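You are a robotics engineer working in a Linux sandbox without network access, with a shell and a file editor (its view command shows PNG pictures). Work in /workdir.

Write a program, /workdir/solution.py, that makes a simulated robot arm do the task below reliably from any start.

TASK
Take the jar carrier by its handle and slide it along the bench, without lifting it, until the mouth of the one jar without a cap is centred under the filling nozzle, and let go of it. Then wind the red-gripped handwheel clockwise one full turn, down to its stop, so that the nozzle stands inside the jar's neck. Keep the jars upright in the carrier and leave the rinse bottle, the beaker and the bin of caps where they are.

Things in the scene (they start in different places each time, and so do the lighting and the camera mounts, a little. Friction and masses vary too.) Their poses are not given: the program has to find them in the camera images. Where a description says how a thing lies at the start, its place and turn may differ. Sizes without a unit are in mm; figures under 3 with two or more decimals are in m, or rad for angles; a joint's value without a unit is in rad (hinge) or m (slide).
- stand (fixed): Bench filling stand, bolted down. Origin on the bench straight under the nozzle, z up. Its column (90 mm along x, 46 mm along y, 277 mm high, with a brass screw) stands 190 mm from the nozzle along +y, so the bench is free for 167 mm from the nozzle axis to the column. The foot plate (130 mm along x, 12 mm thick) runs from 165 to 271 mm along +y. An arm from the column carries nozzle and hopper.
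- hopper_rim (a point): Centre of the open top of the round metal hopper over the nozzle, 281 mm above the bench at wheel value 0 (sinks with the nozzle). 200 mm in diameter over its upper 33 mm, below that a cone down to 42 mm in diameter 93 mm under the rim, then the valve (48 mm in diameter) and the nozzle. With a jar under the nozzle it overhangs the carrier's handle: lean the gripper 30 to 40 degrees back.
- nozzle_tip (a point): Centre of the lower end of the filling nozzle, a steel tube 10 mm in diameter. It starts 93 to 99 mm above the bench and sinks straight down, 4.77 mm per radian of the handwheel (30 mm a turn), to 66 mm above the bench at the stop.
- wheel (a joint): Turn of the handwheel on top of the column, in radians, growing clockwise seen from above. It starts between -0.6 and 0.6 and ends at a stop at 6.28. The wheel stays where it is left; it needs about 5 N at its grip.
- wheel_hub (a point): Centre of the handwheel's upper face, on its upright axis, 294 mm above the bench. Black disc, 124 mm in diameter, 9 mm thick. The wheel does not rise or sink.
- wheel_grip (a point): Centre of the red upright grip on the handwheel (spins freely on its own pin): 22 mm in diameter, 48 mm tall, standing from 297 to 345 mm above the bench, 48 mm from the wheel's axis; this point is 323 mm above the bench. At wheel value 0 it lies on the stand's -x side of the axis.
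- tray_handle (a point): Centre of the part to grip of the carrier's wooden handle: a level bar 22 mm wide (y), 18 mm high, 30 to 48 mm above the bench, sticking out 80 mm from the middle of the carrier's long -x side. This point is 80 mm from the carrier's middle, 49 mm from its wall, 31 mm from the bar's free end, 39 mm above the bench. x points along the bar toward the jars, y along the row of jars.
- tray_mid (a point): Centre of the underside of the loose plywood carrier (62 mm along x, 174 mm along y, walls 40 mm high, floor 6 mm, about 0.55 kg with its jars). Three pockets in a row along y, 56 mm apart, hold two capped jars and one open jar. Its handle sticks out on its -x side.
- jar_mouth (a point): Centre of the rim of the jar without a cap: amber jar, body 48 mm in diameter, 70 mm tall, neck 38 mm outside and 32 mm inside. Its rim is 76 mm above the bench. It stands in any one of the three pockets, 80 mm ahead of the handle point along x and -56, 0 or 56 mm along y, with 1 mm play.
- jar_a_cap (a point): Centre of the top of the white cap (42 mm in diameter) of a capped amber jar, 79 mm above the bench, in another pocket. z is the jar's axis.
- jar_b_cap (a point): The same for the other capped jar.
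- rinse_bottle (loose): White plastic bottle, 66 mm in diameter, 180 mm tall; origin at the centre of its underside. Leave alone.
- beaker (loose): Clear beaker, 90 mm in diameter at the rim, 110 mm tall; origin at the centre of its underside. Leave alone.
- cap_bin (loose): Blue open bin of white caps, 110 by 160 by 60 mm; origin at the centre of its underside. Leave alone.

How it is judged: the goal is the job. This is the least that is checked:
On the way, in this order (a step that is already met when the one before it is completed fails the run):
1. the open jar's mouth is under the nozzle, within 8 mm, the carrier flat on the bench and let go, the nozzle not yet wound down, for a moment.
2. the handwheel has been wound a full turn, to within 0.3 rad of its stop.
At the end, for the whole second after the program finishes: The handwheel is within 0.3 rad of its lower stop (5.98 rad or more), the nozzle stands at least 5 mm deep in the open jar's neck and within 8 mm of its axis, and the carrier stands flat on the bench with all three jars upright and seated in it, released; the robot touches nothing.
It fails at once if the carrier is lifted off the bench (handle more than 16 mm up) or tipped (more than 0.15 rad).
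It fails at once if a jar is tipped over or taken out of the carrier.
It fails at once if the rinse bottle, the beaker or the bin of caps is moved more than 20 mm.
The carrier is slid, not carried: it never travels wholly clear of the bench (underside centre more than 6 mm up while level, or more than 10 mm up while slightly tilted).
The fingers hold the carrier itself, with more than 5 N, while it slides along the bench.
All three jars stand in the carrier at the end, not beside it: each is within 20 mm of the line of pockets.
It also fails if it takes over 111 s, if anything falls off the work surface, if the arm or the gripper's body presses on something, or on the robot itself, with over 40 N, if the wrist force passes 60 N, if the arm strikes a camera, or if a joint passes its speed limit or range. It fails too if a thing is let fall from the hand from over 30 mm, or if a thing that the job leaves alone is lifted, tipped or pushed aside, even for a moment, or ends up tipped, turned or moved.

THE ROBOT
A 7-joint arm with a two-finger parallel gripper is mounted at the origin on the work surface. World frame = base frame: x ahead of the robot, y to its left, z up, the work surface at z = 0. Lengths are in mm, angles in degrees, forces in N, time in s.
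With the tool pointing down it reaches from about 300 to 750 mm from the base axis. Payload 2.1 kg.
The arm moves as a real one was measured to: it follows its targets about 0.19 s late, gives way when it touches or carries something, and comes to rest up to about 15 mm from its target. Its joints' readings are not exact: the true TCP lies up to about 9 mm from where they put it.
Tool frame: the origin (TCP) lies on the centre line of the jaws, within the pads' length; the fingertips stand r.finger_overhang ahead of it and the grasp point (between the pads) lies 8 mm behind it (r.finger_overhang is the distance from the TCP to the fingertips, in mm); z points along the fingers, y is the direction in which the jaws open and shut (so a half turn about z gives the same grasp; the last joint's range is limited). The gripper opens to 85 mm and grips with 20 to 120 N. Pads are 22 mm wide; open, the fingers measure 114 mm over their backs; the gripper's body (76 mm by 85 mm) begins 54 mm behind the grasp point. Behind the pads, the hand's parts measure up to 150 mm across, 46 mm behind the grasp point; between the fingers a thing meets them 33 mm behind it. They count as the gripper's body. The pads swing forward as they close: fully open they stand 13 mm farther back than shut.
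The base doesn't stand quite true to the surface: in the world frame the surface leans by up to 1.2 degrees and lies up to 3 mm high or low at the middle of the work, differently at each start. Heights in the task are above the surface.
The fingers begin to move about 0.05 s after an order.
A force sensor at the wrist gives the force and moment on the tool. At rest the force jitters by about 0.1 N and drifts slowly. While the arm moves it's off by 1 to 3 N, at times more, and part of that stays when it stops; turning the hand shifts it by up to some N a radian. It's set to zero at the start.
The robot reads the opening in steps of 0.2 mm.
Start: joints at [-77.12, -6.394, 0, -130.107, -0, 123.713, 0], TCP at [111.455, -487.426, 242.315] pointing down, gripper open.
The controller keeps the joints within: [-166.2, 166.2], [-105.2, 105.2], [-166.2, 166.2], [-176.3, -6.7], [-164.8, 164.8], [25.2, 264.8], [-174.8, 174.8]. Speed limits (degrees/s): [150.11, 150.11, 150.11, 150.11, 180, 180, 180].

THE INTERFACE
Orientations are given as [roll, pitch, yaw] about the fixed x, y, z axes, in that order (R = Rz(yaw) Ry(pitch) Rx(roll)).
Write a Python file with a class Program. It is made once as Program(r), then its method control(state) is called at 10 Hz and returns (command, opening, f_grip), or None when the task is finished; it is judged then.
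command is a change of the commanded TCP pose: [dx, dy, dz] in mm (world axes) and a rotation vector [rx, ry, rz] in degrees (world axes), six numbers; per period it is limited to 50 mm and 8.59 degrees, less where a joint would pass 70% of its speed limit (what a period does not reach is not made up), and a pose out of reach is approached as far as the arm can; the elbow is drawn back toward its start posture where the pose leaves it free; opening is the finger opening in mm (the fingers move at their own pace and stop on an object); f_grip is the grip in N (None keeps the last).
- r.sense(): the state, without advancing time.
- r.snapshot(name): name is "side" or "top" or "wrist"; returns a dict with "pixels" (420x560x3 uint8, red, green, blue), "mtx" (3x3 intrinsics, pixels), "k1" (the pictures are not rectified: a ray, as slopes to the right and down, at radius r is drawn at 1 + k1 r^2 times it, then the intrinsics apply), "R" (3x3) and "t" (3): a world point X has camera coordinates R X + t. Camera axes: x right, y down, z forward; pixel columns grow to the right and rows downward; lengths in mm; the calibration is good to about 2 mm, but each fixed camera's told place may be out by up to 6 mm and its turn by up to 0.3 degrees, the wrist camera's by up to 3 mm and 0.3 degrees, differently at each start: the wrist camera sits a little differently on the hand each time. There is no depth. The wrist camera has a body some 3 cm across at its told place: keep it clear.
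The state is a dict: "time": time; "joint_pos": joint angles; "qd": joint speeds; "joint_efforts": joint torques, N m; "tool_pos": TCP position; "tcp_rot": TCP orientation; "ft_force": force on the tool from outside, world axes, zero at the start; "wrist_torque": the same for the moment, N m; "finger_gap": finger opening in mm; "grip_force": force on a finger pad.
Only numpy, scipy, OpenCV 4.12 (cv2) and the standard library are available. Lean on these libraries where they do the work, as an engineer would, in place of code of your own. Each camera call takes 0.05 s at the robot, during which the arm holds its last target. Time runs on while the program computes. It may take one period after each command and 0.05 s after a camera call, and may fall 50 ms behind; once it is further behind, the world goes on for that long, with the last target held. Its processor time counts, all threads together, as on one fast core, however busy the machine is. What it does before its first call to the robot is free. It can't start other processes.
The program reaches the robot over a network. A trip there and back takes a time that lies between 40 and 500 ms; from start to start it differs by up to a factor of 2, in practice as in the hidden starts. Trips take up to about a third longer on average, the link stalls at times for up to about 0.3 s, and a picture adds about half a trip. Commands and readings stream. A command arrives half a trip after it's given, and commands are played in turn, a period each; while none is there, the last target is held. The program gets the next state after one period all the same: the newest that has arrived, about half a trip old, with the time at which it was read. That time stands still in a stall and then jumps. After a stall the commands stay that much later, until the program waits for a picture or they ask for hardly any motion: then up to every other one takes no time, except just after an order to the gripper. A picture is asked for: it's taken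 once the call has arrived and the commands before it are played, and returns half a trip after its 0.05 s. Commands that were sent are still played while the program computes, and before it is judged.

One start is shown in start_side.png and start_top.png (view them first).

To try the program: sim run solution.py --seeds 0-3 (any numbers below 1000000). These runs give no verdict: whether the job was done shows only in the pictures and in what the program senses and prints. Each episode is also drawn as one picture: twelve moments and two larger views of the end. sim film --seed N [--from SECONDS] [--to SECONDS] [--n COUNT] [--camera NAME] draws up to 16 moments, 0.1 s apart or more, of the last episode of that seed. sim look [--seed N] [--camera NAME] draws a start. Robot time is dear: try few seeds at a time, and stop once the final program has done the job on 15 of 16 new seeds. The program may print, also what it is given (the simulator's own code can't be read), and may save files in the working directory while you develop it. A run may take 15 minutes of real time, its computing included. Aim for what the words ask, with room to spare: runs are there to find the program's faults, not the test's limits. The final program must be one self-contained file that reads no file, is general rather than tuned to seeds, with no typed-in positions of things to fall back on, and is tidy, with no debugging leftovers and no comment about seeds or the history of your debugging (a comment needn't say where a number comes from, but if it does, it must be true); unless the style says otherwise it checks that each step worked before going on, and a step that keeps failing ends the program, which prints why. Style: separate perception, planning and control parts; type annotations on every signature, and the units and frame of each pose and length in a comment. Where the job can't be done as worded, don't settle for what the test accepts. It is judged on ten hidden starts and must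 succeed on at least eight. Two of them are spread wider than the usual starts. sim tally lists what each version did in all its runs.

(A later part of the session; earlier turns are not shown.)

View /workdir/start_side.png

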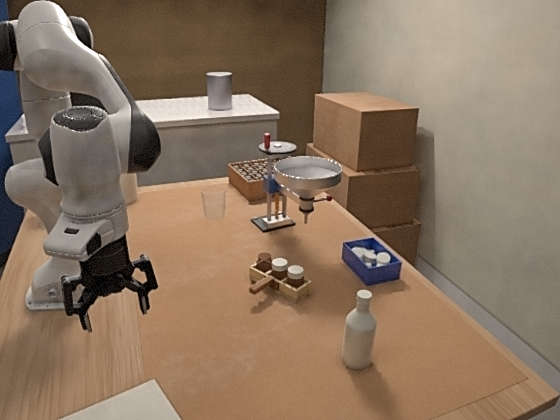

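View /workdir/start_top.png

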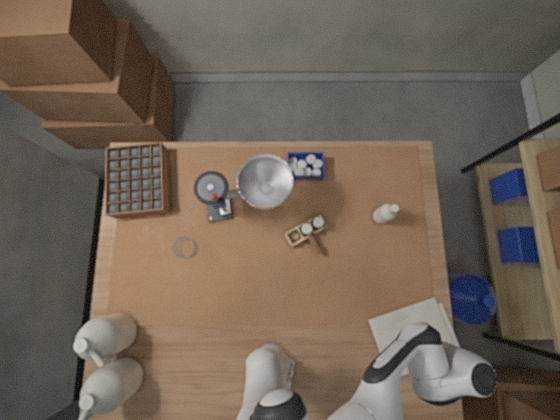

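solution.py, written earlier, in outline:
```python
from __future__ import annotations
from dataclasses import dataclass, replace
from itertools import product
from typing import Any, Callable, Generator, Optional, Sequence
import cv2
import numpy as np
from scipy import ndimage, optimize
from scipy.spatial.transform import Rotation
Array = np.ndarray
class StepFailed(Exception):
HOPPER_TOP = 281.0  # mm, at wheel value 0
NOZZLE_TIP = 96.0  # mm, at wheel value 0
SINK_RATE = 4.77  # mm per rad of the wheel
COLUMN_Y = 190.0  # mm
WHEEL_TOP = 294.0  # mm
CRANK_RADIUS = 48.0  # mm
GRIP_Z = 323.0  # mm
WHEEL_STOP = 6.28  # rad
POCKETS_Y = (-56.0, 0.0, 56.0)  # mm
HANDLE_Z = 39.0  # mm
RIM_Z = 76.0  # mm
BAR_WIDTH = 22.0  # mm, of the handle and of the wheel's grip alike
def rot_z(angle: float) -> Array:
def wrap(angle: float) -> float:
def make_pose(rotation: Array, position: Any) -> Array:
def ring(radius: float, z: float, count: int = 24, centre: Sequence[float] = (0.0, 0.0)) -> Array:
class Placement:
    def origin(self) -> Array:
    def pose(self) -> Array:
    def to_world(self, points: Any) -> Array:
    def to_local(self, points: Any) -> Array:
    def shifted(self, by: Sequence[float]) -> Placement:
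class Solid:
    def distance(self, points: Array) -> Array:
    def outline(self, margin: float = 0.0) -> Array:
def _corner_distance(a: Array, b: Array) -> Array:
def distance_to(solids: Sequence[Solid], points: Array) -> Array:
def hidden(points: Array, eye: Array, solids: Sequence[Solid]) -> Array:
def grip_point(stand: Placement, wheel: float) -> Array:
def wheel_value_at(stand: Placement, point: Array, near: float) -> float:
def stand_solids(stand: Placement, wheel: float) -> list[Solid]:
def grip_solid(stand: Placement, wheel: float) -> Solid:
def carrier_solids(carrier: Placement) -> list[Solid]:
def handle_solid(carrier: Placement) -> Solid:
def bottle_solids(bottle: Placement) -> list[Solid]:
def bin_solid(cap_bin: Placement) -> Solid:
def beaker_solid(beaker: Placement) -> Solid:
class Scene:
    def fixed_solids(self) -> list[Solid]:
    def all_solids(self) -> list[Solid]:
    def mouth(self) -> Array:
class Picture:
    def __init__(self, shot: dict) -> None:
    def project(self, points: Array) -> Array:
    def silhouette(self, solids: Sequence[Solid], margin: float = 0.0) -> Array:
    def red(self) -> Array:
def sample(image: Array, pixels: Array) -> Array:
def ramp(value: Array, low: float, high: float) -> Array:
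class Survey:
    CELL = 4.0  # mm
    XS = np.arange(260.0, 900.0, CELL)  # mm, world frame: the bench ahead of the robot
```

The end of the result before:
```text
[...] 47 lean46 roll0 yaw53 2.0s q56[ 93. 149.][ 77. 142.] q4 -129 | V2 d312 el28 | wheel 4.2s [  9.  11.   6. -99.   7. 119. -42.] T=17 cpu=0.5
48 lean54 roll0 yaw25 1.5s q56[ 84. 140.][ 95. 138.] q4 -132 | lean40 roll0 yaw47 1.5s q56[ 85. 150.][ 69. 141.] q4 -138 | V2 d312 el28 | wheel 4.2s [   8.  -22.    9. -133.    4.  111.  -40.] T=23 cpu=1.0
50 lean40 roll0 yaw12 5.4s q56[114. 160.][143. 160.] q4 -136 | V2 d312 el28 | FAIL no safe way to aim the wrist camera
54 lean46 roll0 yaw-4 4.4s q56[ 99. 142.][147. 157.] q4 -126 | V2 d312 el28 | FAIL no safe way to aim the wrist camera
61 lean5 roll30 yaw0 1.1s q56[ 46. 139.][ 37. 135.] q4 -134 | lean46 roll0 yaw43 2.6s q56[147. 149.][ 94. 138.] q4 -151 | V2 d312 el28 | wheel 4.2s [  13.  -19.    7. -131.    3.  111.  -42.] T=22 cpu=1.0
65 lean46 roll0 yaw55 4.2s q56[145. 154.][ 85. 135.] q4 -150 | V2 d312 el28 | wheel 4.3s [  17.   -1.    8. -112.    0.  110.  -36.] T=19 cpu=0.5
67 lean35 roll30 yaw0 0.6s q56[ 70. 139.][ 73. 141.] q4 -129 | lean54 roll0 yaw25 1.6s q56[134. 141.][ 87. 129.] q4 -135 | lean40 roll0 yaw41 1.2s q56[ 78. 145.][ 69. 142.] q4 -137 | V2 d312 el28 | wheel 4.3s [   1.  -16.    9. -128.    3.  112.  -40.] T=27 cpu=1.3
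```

```bash
cd /workdir; python3 - <<'E'
import sys; sys.path.insert(0,'.')
from solution import *
import pickle
S=pickle.load(open('data/scenes.pkl','rb'));out=[]
for s in (41,31,47):
    sc=S[s];d=pickle.load(open(f'data/s{s}.pkl','rb'));p=Picture(d['side']);v=Survey(p)
    im=cv2.resize(d['side']['pixels'][...,::-1],None,fx=5,fy=5,interpolation=cv2.INTER_CUBIC)
    b=cv2.resize((np.dstack([v.blue,v.pale*.5,v.bench*.5])*255).astype(np.uint8),None,fx=5,fy=5)
    for so in stand_solids(sc.stand,sc.wheel)[2:4]+stand_solids(sc.stand,sc.wheel)[7:8]+sc.bystanders[:1]:
        for i in (im,b): cv2.polylines(i,[cv2.convexHull((p.project(so.outline())*5+2).round().astype(np.int32))],True,(0,255,255),1)
    c=(p.project(sc.bystanders[0].owner.origin)*5).astype(int)
    out.append(np.vstack([i[c[1]-250:c[1]+130,c[0]-350:c[0]+200] for i in (im,b)]))
cv2.imwrite('pics/m2.png',np.hstack(out))
E
```

View /workdir/pics/m2.png

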